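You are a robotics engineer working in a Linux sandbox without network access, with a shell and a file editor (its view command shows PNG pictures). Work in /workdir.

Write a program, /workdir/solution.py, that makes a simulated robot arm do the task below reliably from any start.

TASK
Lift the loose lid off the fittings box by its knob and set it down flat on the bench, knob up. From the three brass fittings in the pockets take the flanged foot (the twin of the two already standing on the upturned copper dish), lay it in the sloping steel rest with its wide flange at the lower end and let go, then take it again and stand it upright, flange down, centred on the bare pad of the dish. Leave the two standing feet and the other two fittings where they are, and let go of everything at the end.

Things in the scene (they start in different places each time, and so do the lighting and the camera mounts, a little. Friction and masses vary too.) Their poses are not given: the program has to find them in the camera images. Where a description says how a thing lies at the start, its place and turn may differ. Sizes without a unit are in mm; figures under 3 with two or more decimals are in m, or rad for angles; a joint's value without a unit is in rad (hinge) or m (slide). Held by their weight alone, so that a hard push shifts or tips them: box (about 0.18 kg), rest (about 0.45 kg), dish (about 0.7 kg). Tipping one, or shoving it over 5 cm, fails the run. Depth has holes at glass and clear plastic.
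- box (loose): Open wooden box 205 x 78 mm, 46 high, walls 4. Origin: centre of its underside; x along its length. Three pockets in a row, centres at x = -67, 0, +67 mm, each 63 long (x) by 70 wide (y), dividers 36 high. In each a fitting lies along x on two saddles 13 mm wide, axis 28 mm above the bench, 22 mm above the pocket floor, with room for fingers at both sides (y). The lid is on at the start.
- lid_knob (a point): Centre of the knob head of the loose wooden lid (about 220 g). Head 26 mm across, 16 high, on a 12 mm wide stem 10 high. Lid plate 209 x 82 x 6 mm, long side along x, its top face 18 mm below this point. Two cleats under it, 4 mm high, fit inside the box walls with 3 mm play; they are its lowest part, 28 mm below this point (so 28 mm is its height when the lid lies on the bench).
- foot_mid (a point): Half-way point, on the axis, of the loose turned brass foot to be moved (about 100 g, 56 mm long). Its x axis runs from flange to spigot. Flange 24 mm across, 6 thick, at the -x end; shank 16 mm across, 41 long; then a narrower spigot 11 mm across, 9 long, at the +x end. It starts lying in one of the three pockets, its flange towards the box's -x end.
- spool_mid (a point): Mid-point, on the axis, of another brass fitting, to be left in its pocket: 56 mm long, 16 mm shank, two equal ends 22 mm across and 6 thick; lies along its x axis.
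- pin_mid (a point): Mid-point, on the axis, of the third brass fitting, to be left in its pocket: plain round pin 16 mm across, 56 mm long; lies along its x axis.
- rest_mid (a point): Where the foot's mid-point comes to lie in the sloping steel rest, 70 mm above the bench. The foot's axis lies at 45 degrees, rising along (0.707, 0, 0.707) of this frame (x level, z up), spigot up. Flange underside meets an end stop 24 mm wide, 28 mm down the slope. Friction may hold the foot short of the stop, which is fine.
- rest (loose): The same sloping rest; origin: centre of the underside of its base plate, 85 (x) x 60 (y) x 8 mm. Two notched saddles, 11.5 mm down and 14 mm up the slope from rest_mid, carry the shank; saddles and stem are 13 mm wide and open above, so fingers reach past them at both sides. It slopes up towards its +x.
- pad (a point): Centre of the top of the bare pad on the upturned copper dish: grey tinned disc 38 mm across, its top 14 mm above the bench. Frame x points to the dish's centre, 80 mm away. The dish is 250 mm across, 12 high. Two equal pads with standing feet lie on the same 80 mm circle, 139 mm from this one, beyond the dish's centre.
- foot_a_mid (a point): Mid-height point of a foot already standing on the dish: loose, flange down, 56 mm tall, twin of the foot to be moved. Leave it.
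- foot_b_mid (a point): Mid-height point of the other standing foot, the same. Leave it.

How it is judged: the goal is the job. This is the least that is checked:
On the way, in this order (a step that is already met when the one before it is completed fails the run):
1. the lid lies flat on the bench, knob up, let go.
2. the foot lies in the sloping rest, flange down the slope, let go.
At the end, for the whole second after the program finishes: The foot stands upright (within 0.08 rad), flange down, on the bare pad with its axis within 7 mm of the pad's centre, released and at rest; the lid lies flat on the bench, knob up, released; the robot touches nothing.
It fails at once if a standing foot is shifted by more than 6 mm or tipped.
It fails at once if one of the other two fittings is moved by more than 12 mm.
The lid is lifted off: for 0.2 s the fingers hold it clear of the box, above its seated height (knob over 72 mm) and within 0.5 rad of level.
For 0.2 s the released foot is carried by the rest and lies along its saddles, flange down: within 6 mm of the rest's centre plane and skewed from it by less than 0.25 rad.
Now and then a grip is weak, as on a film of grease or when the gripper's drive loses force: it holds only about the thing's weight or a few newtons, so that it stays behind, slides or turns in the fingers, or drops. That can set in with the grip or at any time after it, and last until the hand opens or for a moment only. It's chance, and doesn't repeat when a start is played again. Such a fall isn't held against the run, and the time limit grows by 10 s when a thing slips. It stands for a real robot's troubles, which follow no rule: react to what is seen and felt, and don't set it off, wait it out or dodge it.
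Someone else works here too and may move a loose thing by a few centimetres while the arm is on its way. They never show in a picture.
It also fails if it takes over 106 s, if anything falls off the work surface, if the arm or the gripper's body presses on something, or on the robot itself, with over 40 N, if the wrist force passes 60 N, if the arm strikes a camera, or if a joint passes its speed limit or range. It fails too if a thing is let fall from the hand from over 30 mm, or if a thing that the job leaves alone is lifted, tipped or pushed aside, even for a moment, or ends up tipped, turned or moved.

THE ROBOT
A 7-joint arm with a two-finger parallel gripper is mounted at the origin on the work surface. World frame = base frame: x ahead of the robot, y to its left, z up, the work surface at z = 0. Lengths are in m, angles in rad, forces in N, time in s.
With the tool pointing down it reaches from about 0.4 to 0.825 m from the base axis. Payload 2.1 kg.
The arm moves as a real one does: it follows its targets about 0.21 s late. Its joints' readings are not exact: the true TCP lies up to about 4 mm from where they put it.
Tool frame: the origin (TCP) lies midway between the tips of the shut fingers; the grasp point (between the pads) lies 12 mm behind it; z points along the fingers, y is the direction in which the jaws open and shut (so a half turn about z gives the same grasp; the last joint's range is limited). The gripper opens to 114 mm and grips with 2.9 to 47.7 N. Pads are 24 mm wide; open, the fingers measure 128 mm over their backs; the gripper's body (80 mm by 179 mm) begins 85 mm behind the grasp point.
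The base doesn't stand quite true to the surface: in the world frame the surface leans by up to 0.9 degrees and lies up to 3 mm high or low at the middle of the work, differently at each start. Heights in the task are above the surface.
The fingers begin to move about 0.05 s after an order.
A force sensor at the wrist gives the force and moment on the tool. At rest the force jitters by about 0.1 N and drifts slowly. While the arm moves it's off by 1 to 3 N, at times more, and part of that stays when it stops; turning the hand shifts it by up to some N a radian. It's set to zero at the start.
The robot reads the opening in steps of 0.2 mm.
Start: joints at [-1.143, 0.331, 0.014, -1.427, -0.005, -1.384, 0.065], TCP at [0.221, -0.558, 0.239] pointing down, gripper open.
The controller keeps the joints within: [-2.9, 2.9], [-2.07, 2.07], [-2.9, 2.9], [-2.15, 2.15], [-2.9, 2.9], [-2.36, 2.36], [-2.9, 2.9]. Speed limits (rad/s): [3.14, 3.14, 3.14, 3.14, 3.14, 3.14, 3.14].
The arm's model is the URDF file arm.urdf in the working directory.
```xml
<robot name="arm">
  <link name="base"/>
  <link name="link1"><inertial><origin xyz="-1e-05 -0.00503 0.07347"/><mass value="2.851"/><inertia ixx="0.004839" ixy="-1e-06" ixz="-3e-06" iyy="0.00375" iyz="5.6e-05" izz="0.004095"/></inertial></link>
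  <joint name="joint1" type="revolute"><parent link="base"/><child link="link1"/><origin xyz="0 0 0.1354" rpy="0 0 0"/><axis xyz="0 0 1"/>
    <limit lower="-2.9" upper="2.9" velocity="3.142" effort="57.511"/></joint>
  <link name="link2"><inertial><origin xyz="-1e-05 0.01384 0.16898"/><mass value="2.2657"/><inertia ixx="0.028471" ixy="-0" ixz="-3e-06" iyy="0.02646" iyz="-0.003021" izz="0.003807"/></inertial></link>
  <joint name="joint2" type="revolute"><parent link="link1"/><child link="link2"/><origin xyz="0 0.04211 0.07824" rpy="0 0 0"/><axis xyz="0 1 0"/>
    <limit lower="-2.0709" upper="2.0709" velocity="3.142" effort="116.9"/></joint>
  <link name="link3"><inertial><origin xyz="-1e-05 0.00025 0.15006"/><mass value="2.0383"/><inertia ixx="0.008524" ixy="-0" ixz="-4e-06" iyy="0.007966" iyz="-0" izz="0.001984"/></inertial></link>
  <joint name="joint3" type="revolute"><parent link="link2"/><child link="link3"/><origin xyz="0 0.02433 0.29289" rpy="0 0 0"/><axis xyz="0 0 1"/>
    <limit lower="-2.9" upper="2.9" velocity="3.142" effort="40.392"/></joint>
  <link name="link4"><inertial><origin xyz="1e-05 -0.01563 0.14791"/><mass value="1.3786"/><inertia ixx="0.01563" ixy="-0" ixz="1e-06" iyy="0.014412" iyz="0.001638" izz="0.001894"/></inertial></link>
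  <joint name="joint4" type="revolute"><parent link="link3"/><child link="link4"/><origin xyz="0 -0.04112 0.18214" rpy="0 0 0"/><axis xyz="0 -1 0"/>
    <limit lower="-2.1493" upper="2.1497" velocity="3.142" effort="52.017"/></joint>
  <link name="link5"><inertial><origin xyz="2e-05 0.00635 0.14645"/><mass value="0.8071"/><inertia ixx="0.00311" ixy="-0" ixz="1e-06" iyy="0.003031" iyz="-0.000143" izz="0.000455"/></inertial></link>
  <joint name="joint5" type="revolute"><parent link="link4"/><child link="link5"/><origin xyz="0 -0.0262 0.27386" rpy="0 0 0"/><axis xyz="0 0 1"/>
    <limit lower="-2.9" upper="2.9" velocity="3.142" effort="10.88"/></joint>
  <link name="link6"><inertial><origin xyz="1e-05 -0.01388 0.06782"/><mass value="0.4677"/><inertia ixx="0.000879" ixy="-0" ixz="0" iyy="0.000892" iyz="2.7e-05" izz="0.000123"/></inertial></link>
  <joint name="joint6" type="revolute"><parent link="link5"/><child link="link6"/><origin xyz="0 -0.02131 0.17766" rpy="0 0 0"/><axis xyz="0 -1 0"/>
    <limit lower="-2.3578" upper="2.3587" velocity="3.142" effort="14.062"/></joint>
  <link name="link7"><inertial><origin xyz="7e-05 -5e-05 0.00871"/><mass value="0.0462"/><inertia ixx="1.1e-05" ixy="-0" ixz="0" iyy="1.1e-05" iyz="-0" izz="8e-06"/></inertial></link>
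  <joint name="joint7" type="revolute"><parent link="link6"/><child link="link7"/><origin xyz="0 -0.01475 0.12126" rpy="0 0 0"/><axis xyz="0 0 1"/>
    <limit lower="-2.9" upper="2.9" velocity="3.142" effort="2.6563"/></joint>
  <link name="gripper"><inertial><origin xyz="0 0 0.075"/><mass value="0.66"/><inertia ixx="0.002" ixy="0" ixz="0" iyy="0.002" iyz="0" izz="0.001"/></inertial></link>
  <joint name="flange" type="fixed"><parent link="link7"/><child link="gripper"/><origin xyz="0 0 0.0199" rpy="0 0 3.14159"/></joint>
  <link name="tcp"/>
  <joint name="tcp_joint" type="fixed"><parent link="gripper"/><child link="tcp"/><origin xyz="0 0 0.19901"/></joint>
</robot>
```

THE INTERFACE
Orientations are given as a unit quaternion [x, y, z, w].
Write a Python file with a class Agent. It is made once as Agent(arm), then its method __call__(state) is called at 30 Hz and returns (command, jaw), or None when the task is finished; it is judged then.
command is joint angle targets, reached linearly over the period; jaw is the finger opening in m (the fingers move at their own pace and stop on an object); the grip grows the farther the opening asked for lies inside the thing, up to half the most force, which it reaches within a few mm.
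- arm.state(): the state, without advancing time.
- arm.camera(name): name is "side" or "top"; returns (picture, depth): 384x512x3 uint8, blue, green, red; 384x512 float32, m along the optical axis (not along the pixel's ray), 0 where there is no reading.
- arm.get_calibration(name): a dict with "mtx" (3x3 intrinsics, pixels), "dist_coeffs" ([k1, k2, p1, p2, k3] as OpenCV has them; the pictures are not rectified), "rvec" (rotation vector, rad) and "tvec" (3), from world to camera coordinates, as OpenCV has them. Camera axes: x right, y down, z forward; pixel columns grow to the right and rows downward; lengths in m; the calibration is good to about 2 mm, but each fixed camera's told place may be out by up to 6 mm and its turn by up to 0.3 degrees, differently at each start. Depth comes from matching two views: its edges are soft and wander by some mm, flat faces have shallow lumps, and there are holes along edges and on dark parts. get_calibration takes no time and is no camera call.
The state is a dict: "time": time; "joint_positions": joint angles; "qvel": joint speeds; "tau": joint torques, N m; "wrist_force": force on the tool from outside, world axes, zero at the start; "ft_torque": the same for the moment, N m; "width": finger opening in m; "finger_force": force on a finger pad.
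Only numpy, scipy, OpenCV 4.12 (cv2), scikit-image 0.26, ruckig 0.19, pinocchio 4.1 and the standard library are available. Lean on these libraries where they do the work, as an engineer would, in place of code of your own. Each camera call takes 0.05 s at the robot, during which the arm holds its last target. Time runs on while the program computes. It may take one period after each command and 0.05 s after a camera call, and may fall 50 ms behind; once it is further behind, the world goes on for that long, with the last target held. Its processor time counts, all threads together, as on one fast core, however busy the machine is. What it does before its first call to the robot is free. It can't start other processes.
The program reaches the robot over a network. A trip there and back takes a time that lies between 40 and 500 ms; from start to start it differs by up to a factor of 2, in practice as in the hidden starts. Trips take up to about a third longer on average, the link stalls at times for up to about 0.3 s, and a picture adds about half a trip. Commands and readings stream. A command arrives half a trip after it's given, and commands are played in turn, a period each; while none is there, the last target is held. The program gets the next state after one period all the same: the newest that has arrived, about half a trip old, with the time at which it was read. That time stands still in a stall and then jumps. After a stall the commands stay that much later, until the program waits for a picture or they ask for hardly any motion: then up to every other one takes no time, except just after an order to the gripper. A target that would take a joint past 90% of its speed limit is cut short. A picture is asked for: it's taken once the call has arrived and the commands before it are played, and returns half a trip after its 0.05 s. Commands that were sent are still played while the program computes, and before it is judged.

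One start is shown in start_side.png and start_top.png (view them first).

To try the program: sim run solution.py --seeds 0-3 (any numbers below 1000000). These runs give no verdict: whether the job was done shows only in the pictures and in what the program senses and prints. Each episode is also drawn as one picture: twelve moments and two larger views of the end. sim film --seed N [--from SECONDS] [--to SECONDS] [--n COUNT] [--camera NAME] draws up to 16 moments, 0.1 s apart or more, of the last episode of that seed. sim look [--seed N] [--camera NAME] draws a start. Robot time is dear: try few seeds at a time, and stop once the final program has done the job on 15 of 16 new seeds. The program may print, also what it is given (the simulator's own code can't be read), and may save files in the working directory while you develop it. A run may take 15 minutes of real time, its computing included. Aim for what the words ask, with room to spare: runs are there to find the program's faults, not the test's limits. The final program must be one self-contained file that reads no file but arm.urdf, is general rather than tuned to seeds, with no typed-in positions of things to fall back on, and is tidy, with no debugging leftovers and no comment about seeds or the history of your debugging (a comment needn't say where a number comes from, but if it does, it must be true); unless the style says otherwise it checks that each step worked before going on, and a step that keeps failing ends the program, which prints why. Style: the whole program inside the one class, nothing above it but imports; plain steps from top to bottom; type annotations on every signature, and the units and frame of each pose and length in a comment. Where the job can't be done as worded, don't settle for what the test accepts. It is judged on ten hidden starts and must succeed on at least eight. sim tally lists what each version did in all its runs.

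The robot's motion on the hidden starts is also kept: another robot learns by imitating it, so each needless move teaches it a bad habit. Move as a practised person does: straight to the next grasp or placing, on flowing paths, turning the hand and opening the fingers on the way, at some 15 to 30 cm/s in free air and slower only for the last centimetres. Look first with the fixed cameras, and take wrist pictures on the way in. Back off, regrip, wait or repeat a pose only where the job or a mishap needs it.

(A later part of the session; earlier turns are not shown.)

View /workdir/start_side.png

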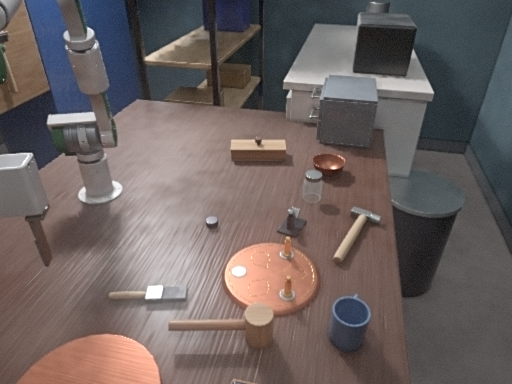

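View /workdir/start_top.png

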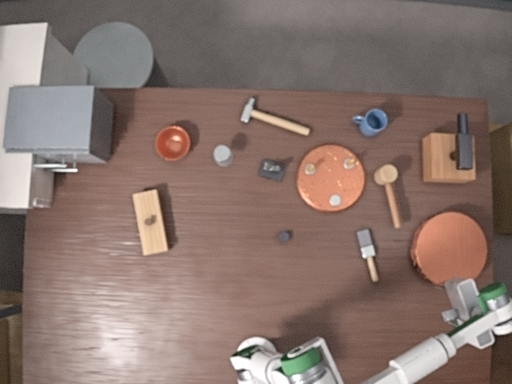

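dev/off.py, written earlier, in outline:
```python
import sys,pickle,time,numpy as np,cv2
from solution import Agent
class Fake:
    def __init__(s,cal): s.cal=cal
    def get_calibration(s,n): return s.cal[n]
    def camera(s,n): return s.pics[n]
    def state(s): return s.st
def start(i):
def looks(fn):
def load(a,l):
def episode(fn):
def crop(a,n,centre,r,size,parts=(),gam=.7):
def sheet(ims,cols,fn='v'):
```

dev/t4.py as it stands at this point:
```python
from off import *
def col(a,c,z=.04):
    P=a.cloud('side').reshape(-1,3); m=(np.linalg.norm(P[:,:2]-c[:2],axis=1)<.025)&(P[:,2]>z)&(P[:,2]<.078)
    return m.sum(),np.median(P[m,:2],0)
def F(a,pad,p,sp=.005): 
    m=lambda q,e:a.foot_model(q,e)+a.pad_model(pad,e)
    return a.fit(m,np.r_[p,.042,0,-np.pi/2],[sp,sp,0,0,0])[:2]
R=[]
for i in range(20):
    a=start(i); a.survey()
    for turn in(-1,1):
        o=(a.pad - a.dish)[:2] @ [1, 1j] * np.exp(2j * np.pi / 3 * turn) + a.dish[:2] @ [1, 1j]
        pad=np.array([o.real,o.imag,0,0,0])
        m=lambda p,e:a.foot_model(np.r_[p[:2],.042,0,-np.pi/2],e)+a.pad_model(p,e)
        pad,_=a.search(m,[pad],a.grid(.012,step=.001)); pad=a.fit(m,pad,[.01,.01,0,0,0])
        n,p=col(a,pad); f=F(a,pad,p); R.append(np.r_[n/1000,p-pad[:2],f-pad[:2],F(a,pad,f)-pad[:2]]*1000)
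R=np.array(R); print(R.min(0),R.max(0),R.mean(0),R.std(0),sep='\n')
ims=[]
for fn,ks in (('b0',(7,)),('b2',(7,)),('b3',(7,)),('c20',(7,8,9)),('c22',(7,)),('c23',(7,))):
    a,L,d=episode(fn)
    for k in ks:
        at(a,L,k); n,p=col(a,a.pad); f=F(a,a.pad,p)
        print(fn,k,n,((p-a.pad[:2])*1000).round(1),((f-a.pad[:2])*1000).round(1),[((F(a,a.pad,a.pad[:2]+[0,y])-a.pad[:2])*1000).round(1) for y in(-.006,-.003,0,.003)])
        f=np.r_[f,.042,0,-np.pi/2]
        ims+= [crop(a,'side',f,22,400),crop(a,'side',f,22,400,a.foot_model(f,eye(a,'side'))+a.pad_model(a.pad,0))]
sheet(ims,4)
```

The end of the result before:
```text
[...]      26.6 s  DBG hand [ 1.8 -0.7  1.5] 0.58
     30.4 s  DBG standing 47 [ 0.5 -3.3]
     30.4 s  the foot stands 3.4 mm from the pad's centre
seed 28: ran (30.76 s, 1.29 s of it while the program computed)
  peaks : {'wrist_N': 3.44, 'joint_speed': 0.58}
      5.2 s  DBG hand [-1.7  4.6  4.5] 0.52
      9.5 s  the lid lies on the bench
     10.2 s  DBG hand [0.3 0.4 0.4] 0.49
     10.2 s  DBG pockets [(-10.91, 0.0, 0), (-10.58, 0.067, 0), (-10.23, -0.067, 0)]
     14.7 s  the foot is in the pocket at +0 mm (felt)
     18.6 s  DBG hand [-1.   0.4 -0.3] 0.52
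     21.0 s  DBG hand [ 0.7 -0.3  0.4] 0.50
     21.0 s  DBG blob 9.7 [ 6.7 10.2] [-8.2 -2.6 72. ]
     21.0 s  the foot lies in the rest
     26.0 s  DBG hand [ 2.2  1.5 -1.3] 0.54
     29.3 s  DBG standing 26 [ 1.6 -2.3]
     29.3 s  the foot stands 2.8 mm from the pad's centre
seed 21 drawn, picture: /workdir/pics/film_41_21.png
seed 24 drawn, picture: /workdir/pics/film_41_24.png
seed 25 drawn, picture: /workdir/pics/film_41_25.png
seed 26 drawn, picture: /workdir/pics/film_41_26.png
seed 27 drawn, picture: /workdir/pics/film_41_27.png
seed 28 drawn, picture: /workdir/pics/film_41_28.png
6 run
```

```bash
cd /workdir && export OMP_NUM_THREADS=1 && cat > dev/t4.py <<'E'
from off import *
ims=[]
for fn in ('c21','c24','c26','c28','a1','c22'):
    a,L,d=episode(fn); at(a,L,2); a.box=a.find_again(a.box_model,a.box,0)[0]
    c=a.shifted(a.box,0,.03)
    ims+=[crop(a,'side',c,50,1212,gam=.6)[400:800],np.rot90(crop(a,'top',c,36,1022,gam=.6),-1)[311:711]]
cv2.imwrite('pics/v.png',np.vstack([np.hstack(ims[i:i+2]) for i in range(0,12,2)]))
E
python dev/t4.py
```

View /workdir/pics/v.png

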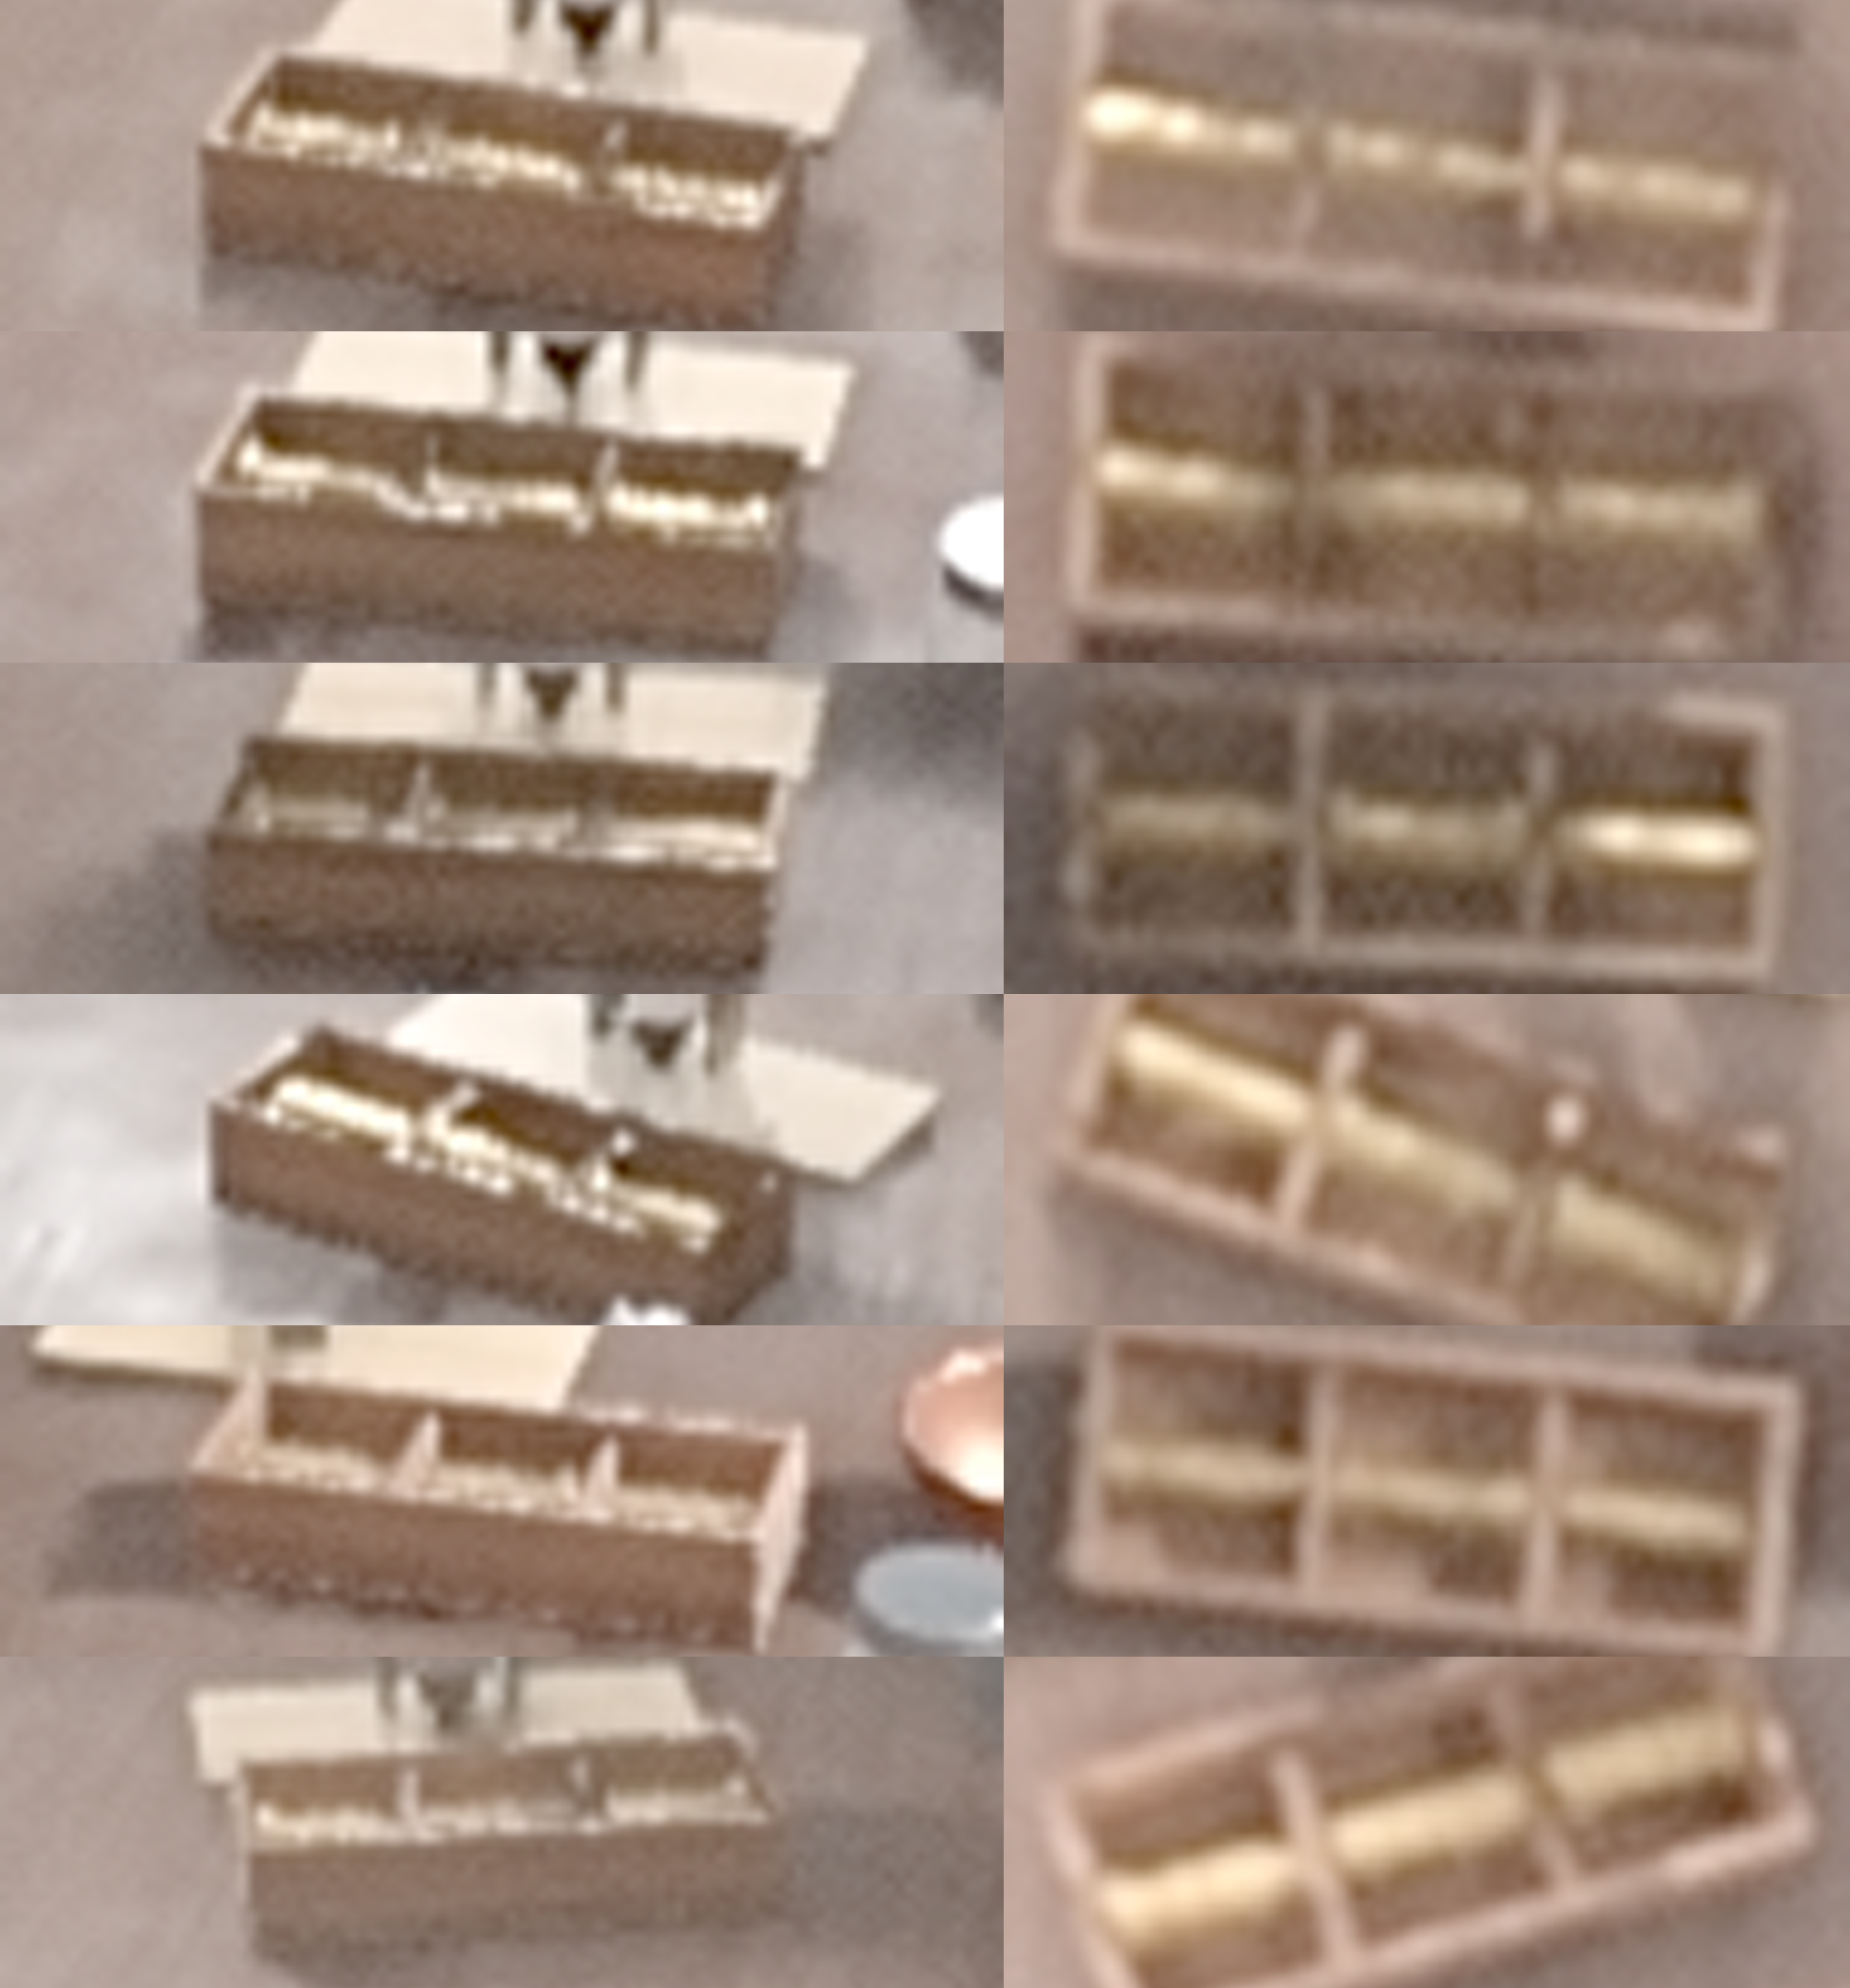

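```bash
cd /workdir && export OMP_NUM_THREADS=1 && cat > dev/id2.py <<'E'
from off import *
import os
T=dict(a0=1,a1=0,a2=0,a3=2,a4=1,a5=2,b0=1,b1=0,b2=0,b3=2,c20=2,c21=1,c22=0,c23=1,c24=0,c25=0,c26=0,c27=0,c28=1)
A={}
for fn in T:
    a,L,d=episode(fn); at(a,L,2); a.box=a.find_again(a.box_model,a.box,0)[0]; A[fn]=a
def mis(self,middle,pocket,name,sig=.7,K=5,NS=4,g=2.2,wp=-1.2,rim=2,ch=0,dx=0,dy=0,H=18,X=30,rob=0):
    def tents(values, span, count):
        knots = np.linspace(-span, span, count)
        return (1 - np.abs(values[..., None] - knots) / (knots[1] - knots[0])).clip(0)
    def as_pixels(layers):
        small = cv2.resize(layers.astype(np.float32), grey.shape[::-1], interpolation=cv2.INTER_AREA)
        return cv2.GaussianBlur(small, (0, 0), sig)[used]
    cam, frame = self.cams[name], self.frame(middle)
    window = self.window(name, self.placed(frame, [self.block((-28, 28), (-12, 12), (0,12))]))
    P=cam["plain"][window]
    grey = (P[..., 0]+ch*(-P[...,2]-.75*P[...,1])).clip(5) / 100
    eye = self.seen_from(middle, cam["pose"][:3, 3]) * 1000
    rays = cv2.resize(cam["rays"][window], None, fx=3, fy=3) @ cam["pose"][:3, :3].T @ frame[:3, :3]
    ry=np.abs(eye[1]+(18-eye[2])*rays[...,1]/rays[...,2])
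    R=pin.utils.rotate('x',-np.arctan2(eye[1],eye[2])); eye=eye@R; rays=rays@R
    lean_x, lean_y = rays[..., 0] / rays[..., 2], rays[..., 1] / rays[..., 2]
    x, y = eye[0] - eye[2] * lean_x+dx, (eye[1] - eye[2] * lean_y) / np.hypot(1, lean_y)+dy
    top_x = x + 8 * lean_x
    used = ((np.abs(top_x) < X) & (np.abs(y) < H)&(ry<35-rim*2))[1::3, 1::3]
    along, across = x[1::3, 1::3][used], y[1::3, 1::3][used]
    light, weight = grey[used] ** g, grey[used] ** wp
    floor = (tents(along, 30, 3)[:, :, None] * tents(across, 20, 3)[:, None]).reshape(len(light), -1)
    walls, shadow = as_pixels(np.dstack([top_x < -31.5, top_x > 31.5])), tents(along, 30, NS)
    misfits = []
    for shape in self.FITTINGS:
        side = np.full(x.shape, 9.0)
        for radius, low, high in sorted(shape):
            hit_x = x + lean_x * np.sqrt((radius ** 2 - y ** 2).clip(0))
            hit = (np.abs(y) < radius) & (hit_x > low) & (hit_x < high)
            side[hit] = y[hit] / radius
        strips = as_pixels(tents(side, 1, K) * (np.abs(side) < 1)[..., None])
        behind, gain = np.c_[floor * (1 - strips.sum(1))[:, None], walls], np.ones(len(light))
        for _ in range(3):
            design = np.c_[strips * gain[:, None], behind] * weight[:, None]
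            brass = strips @ np.linalg.lstsq(design, light * weight, rcond=1e-4)[0][:K]
            design = np.r_[np.c_[shadow * brass[:, None], behind] * weight[:, None], 0.5 * np.eye(NS, 11+NS)]
            target = np.r_[(light - brass) * weight, np.zeros(NS)]
            terms = np.linalg.lstsq(design, target, rcond=1e-4)[0]
            gain = 1 + shadow @ terms[:NS]
        r=target - design @ terms
        misfits.append(np.log(np.mean(r ** 2)) if not rob else 2*np.log(np.mean(np.abs(r))))
    return np.array(misfits)
import pinocchio as pin
def table(name,**k): return {fn:np.array([mis(a,a.shifted(a.box,p,.028),p,name,**k) for p in a.POCKETS]) for fn,a in A.items()}
def margins(Ms):
    out=[]
    for fn,m in Ms.items():
        G={}
        for i in range(3):
            o,p={0,1,2}-{i}; ot=min(m[o][2]+m[p][3],m[o][3]+m[p][2])
            for w in(0,1): G[i,w]=m[i][w]+ot
        t=G.pop((T[fn],0)); out.append(min(G.values())-t)
    return np.array(out)
def rep(lbl,Ms): m=margins(Ms); print(f'{lbl:30s} mean {m.mean():.2f} min {m.min():.2f} q {m.mean()/m.std():.2f}',m.round(2))
if __name__=='__main__':
  for name in('top','side'):
    rep(name,table(name))
    for k,vs in dict(sig=(.5,.9),K=(3,4,7),NS=(2,3,6),rim=(0,4),ch=(2,),dx=(-1,1),dy=(-1,1),H=(15,22),X=(28,32),rob=(1,),wp=(-2.2,)).items():
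        for v in vs: rep(f'{name} {k}={v}',table(name,**{k:v}))
    rep('g1',table(name,g=1,wp=0))
E
python dev/id2.py
```

```text
top                            mean 0.63 min 0.09 q 1.82 [0.85 0.21 0.89 1.37 0.65 0.87 0.81 0.17 0.58 0.86 0.8  0.29 1.13 0.65 0.16 0.66 0.09 0.55 0.29]
top sig=0.5                    mean 0.59 min 0.15 q 2.15 [0.76 0.24 0.95 1.15 0.71 0.76 0.71 0.2  0.58 0.74 0.76 0.39 0.91 0.62 0.2  0.71 0.15 0.48 0.29]
top sig=0.9                    mean 0.55 min 0.03 q 1.58 [0.77 0.15 0.61 1.3  0.48 0.93 0.66 0.11 0.43 0.74 0.76 0.22 1.18 0.6  0.16 0.44 0.03 0.56 0.23]
top K=3                        mean 0.53 min 0.01 q 1.78 [0.58 0.3  1.1  0.98 0.69 0.53 0.48 0.19 0.68 0.64 0.75 0.31 1.01 0.52 0.01 0.64 0.05 0.44 0.24]
top K=4                        mean 0.62 min 0.07 q 1.92 [0.8  0.25 0.92 1.28 0.64 0.84 0.8  0.2  0.6  0.9  0.77 0.29 1.08 0.64 0.19 0.7  0.07 0.58 0.27]
top K=7                        mean 0.63 min 0.10 q 1.78 [0.91 0.17 0.91 1.4  0.66 0.79 0.86 0.17 0.58 0.9  0.8  0.28 1.16 0.65 0.16 0.7  0.1  0.53 0.29]
top NS=2                       mean 0.74 min -0.12 q 1.63 [ 1.04  0.33  0.98  1.68  0.81  0.92  0.76  0.2   0.94  1.36  0.68  0.5   1.31  0.73 -0.12  0.94 -0.04  0.66  0.34]
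top NS=3                       mean 0.76 min -0.05 q 1.85 [ 0.9   0.3   1.06  1.51  0.95  1.03  0.84  0.25  0.78  1.26  0.86  0.59  1.3   0.7  -0.05  1.03  0.06  0.66  0.39]
top NS=6                       mean 0.66 min 0.06 q 1.73 [0.93 0.19 0.97 1.51 0.88 1.   0.87 0.12 0.66 0.84 0.68 0.38 1.1  0.65 0.06 0.72 0.13 0.5  0.29]
top rim=0                      mean 0.63 min 0.09 q 1.82 [0.85 0.21 0.89 1.37 0.65 0.87 0.81 0.17 0.58 0.86 0.8  0.29 1.13 0.65 0.16 0.66 0.09 0.55 0.29]
top rim=4                      mean 0.63 min 0.09 q 1.82 [0.85 0.21 0.89 1.37 0.65 0.87 0.81 0.17 0.58 0.86 0.8  0.29 1.13 0.65 0.16 0.66 0.09 0.55 0.29]
top ch=2                       mean 0.61 min 0.07 q 1.95 [0.83 0.22 0.91 1.15 0.65 0.87 0.85 0.17 0.57 0.76 0.8  0.31 1.1  0.68 0.17 0.67 0.07 0.54 0.3 ]
top dx=-1                      mean 0.49 min -0.03 q 1.77 [ 0.79  0.18  0.85  0.97  0.53  0.66  0.6   0.1   0.51  0.77  0.58  0.26  0.75  0.54  0.11  0.47 -0.03  0.43  0.22]
top dx=1                       mean 0.65 min 0.17 q 1.83 [0.78 0.21 0.95 1.52 0.69 0.97 0.84 0.18 0.51 0.62 0.76 0.42 1.27 0.65 0.17 0.68 0.18 0.54 0.41]
top dy=-1                      mean 0.51 min 0.10 q 2.00 [0.64 0.2  0.59 1.03 0.61 0.64 0.74 0.16 0.52 0.65 0.71 0.23 0.82 0.56 0.1  0.74 0.14 0.4  0.28]
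top dy=1                       mean 0.69 min 0.00 q 1.70 [0.97 0.   1.01 1.62 0.75 0.94 0.9  0.2  0.43 1.04 0.83 0.37 1.22 0.7  0.28 0.58 0.1  0.77 0.34]
top H=15                       mean 0.65 min 0.10 q 1.86 [0.84 0.29 0.88 1.36 0.66 0.99 0.74 0.2  0.58 0.92 0.99 0.3  1.2  0.64 0.13 0.68 0.1  0.61 0.31]
top H=22                       mean 0.59 min 0.09 q 1.79 [0.86 0.14 0.77 1.4  0.64 0.77 0.81 0.11 0.57 0.82 0.66 0.27 0.96 0.65 0.19 0.63 0.09 0.57 0.31]
top X=28                       mean 0.63 min 0.08 q 1.80 [0.63 0.2  1.07 1.42 0.68 0.91 0.73 0.21 0.59 0.94 0.86 0.29 1.03 0.57 0.14 0.57 0.08 0.76 0.34]
top X=32                       mean 0.59 min 0.09 q 1.81 [0.92 0.22 0.91 1.3  0.6  0.81 0.81 0.12 0.55 0.83 0.68 0.3  0.91 0.56 0.13 0.62 0.09 0.61 0.21]
top rob=1                      mean 0.54 min 0.07 q 1.77 [0.69 0.22 0.78 1.33 0.62 0.57 0.7  0.14 0.63 0.72 0.68 0.25 0.88 0.59 0.11 0.62 0.07 0.42 0.24]
top wp=-2.2                    mean 0.62 min 0.16 q 1.80 [0.71 0.2  1.2  1.6  0.54 0.8  0.79 0.18 0.58 0.85 0.68 0.37 0.8  0.69 0.16 0.45 0.37 0.42 0.41]
g1                             mean 0.53 min 0.14 q 2.24 [0.67 0.17 0.59 0.8  0.61 0.79 0.74 0.15 0.54 0.69 0.68 0.3  0.84 0.65 0.16 0.67 0.14 0.51 0.32]
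side                           mean 0.57 min -0.04 q 2.06 [ 0.88  0.38 -0.04  0.7   0.32  0.34  0.32  0.44  0.62  0.77  0.81  0.37  0.69  0.57  1.08  0.31  0.68  1.02  0.48]
side sig=0.5                   mean 0.46 min -0.02 q 2.03 [ 0.45  0.33 -0.02  0.73  0.15  0.24  0.47  0.35  0.52  0.52  0.56  0.43  0.5   0.36  1.04  0.5   0.65  0.76  0.3 ]
side sig=0.9                   mean 0.55 min -0.11 q 1.99 [ 0.86  0.31 -0.11  0.63  0.62  0.31  0.45  0.38  0.56  0.88  0.75  0.45  0.71  0.67  0.85  0.04  0.55  1.01  0.59]
side K=3                       mean 0.52 min -0.03 q 1.69 [ 0.84  0.35 -0.02  0.57 -0.03  0.36  0.31  0.36  0.5   0.83  0.8   0.37  0.72  0.62  1.21  0.22  0.61  0.9   0.36]
side K=4                       mean 0.53 min -0.05 q 1.81 [ 0.81  0.35 -0.04  0.54 -0.05  0.35  0.3   0.37  0.56  0.99  0.83  0.38  0.69  0.6   1.05  0.48  0.61  0.89  0.4 ]
side K=7                       mean 0.61 min 0.08 q 2.51 [0.82 0.39 0.08 1.04 0.37 0.51 0.44 0.56 0.46 0.7  0.89 0.43 1.   0.78 0.91 0.49 0.54 0.65 0.45]
side NS=2                      mean 0.64 min -0.14 q 2.13 [ 0.88  0.48 -0.14  1.12  0.67  0.49  0.71  0.49  0.46  0.87  0.96  0.56  0.58  0.54  0.68  0.37  0.89  1.22  0.38]
side NS=3                      mean 0.56 min -0.16 q 2.04 [ 0.91  0.4  -0.16  1.02  0.62  0.45  0.53  0.51  0.41  0.65  0.82  0.42  0.63  0.53  0.61  0.15  0.72  1.02  0.42]
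side NS=6                      mean 0.60 min 0.05 q 2.20 [0.82 0.4  0.05 0.92 0.39 0.53 0.38 0.48 0.76 0.68 0.85 0.42 0.73 0.61 1.1  0.26 0.65 1.1  0.34]
side rim=0                     mean 0.50 min -0.08 q 1.64 [ 0.79  0.31 -0.08  0.79  0.09  0.52  0.15  0.41  0.28  0.94  0.63  0.38  0.79  0.57  1.11  0.23  0.35  0.84  0.46]
side rim=4                     mean 0.55 min 0.10 q 2.56 [0.5  0.5  0.1  0.67 0.36 0.59 0.31 0.5  0.51 0.9  0.97 0.42 0.64 0.56 0.9  0.3  0.62 0.76 0.44]
side ch=2                      mean 0.57 min -0.08 q 2.12 [ 0.87  0.4  -0.08  0.75  0.32  0.43  0.36  0.44  0.63  0.78  0.8   0.4   0.7   0.6   1.06  0.3   0.66  1.    0.44]
side dx=-1                     mean 0.52 min 0.07 q 2.15 [0.82 0.5  0.08 0.46 0.42 0.57 0.56 0.54 0.45 0.46 0.71 0.34 0.07 0.51 1.   0.36 0.56 1.06 0.49]
side dx=1                      mean 0.52 min -0.06 q 2.04 [ 0.77  0.38  0.07  0.44  0.47  0.46  0.43 -0.06  0.57  0.56  0.77  0.33  0.77  0.66  1.05  0.45  0.45  0.89  0.49]
side dy=-1                     mean 0.51 min -0.04 q 1.76 [ 0.68  0.2  -0.04  0.66  0.36  0.26  0.05  0.4   0.48  0.69  0.81  0.35  1.01  0.66  1.    0.29  0.48  0.86  0.49]
side dy=1                      mean 0.51 min -0.11 q 1.57 [ 0.66  0.43 -0.11  0.96  0.25  0.33  0.23  0.27  0.53  0.5   0.82  0.36  0.36  0.59  1.17  0.07  0.62  1.1   0.52]
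side H=15                      mean 0.58 min 0.04 q 2.33 [0.59 0.74 0.04 0.86 0.25 0.66 0.43 0.56 0.66 0.58 0.73 0.33 0.53 0.59 1.12 0.3  0.67 1.   0.46]
side H=22                      mean 0.53 min -0.08 q 1.91 [ 0.66  0.24 -0.08  0.6   0.42  0.24  0.37  0.4   0.53  0.72  0.81  0.36  0.74  0.58  1.17  0.31  0.61  0.94  0.39]
side X=28                      mean 0.53 min 0.09 q 2.19 [0.6  0.49 0.09 0.62 0.3  0.82 0.15 0.49 0.57 0.61 0.71 0.41 0.38 0.39 1.1  0.41 0.58 0.92 0.42]
side X=32                      mean 0.54 min -0.01 q 2.06 [ 0.58  0.41 -0.01  0.62  0.45  0.43  0.51  0.39  0.58  0.58  0.7   0.38  0.74  0.76  1.13  0.2   0.34  1.07  0.44]
side rob=1                     mean 0.56 min -0.11 q 1.95 [ 0.8   0.57 -0.11  0.6   0.3   0.61  0.17  0.58  0.5   0.71  0.82  0.21  0.88  0.67  1.    0.18  0.61  0.95  0.57]
side wp=-2.2                   mean 0.53 min -0.07 q 2.29 [ 0.59  0.65 -0.07  0.27  0.3   0.52  0.53  0.52  0.52  0.45  0.39  0.46  0.75  0.75  1.06  0.35  0.52  0.72  0.73]
g1                             mean 0.45 min -0.05 q 1.98 [ 0.31  0.2  -0.05  0.67  0.12  0.31  0.62  0.28  0.59  0.52  0.34  0.49  0.45  0.55  0.62  0.35  0.79  0.88  0.42]
```

```bash
cd /workdir && export OMP_NUM_THREADS=1 && cat > dev/id3.py <<'E'
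from id2 import *
for k in (dict(),dict(K=7,rim=4,H=16),dict(K=7,rim=4,H=16,NS=3),dict(K=7,rim=3,H=16,NS=6),dict(K=7,rim=4,H=16,wp=-1.7),dict(K=7,rim=4,H=16,sig=.6,wp=-1.7)):
    t,s=table('top',**k),table('side',**k); rep(str(k),{f:t[f]+s[f] for f in t})
E
python dev/id3.py
```

```text
{}                             mean 1.36 min 0.59 q 2.92 [1.73 0.59 1.25 2.39 0.97 1.62 1.2  0.6  1.38 1.79 1.77 1.15 1.87 1.3  1.51 0.97 1.14 1.86 0.76]
{'K': 7, 'rim': 4, 'H': 16}    mean 1.39 min 0.64 q 2.75 [1.29 0.74 1.62 2.63 0.64 1.98 1.46 0.83 1.63 1.67 2.07 0.98 1.88 1.46 1.13 1.05 1.11 1.52 0.79]
{'K': 7, 'rim': 4, 'H': 16, 'NS': 3} mean 1.45 min 0.38 q 2.45 [1.47 0.81 1.63 2.77 0.94 2.11 1.22 1.03 1.64 2.12 2.2  0.99 1.94 1.23 0.38 1.6  1.15 1.62 0.63]
{'K': 7, 'rim': 3, 'H': 16, 'NS': 6} mean 1.50 min 0.56 q 2.78 [1.66 0.74 1.51 2.86 1.39 2.1  1.57 0.76 1.84 1.84 2.12 1.11 1.81 1.47 1.18 1.31 1.02 1.71 0.56]
{'K': 7, 'rim': 4, 'H': 16, 'wp': -1.7} mean 1.42 min 0.83 q 3.01 [1.34 0.83 1.58 2.73 0.89 1.82 1.48 0.85 1.74 1.72 1.87 1.2  1.95 1.58 1.1  0.93 1.19 1.4  0.88]
{'K': 7, 'rim': 4, 'H': 16, 'sig': 0.6, 'wp': -1.7} mean 1.45 min 0.83 q 3.00 [1.66 0.95 1.58 2.9  0.93 1.84 1.55 0.86 1.88 1.39 1.66 1.25 1.97 1.48 1.1  1.12 1.13 1.41 0.83]
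```

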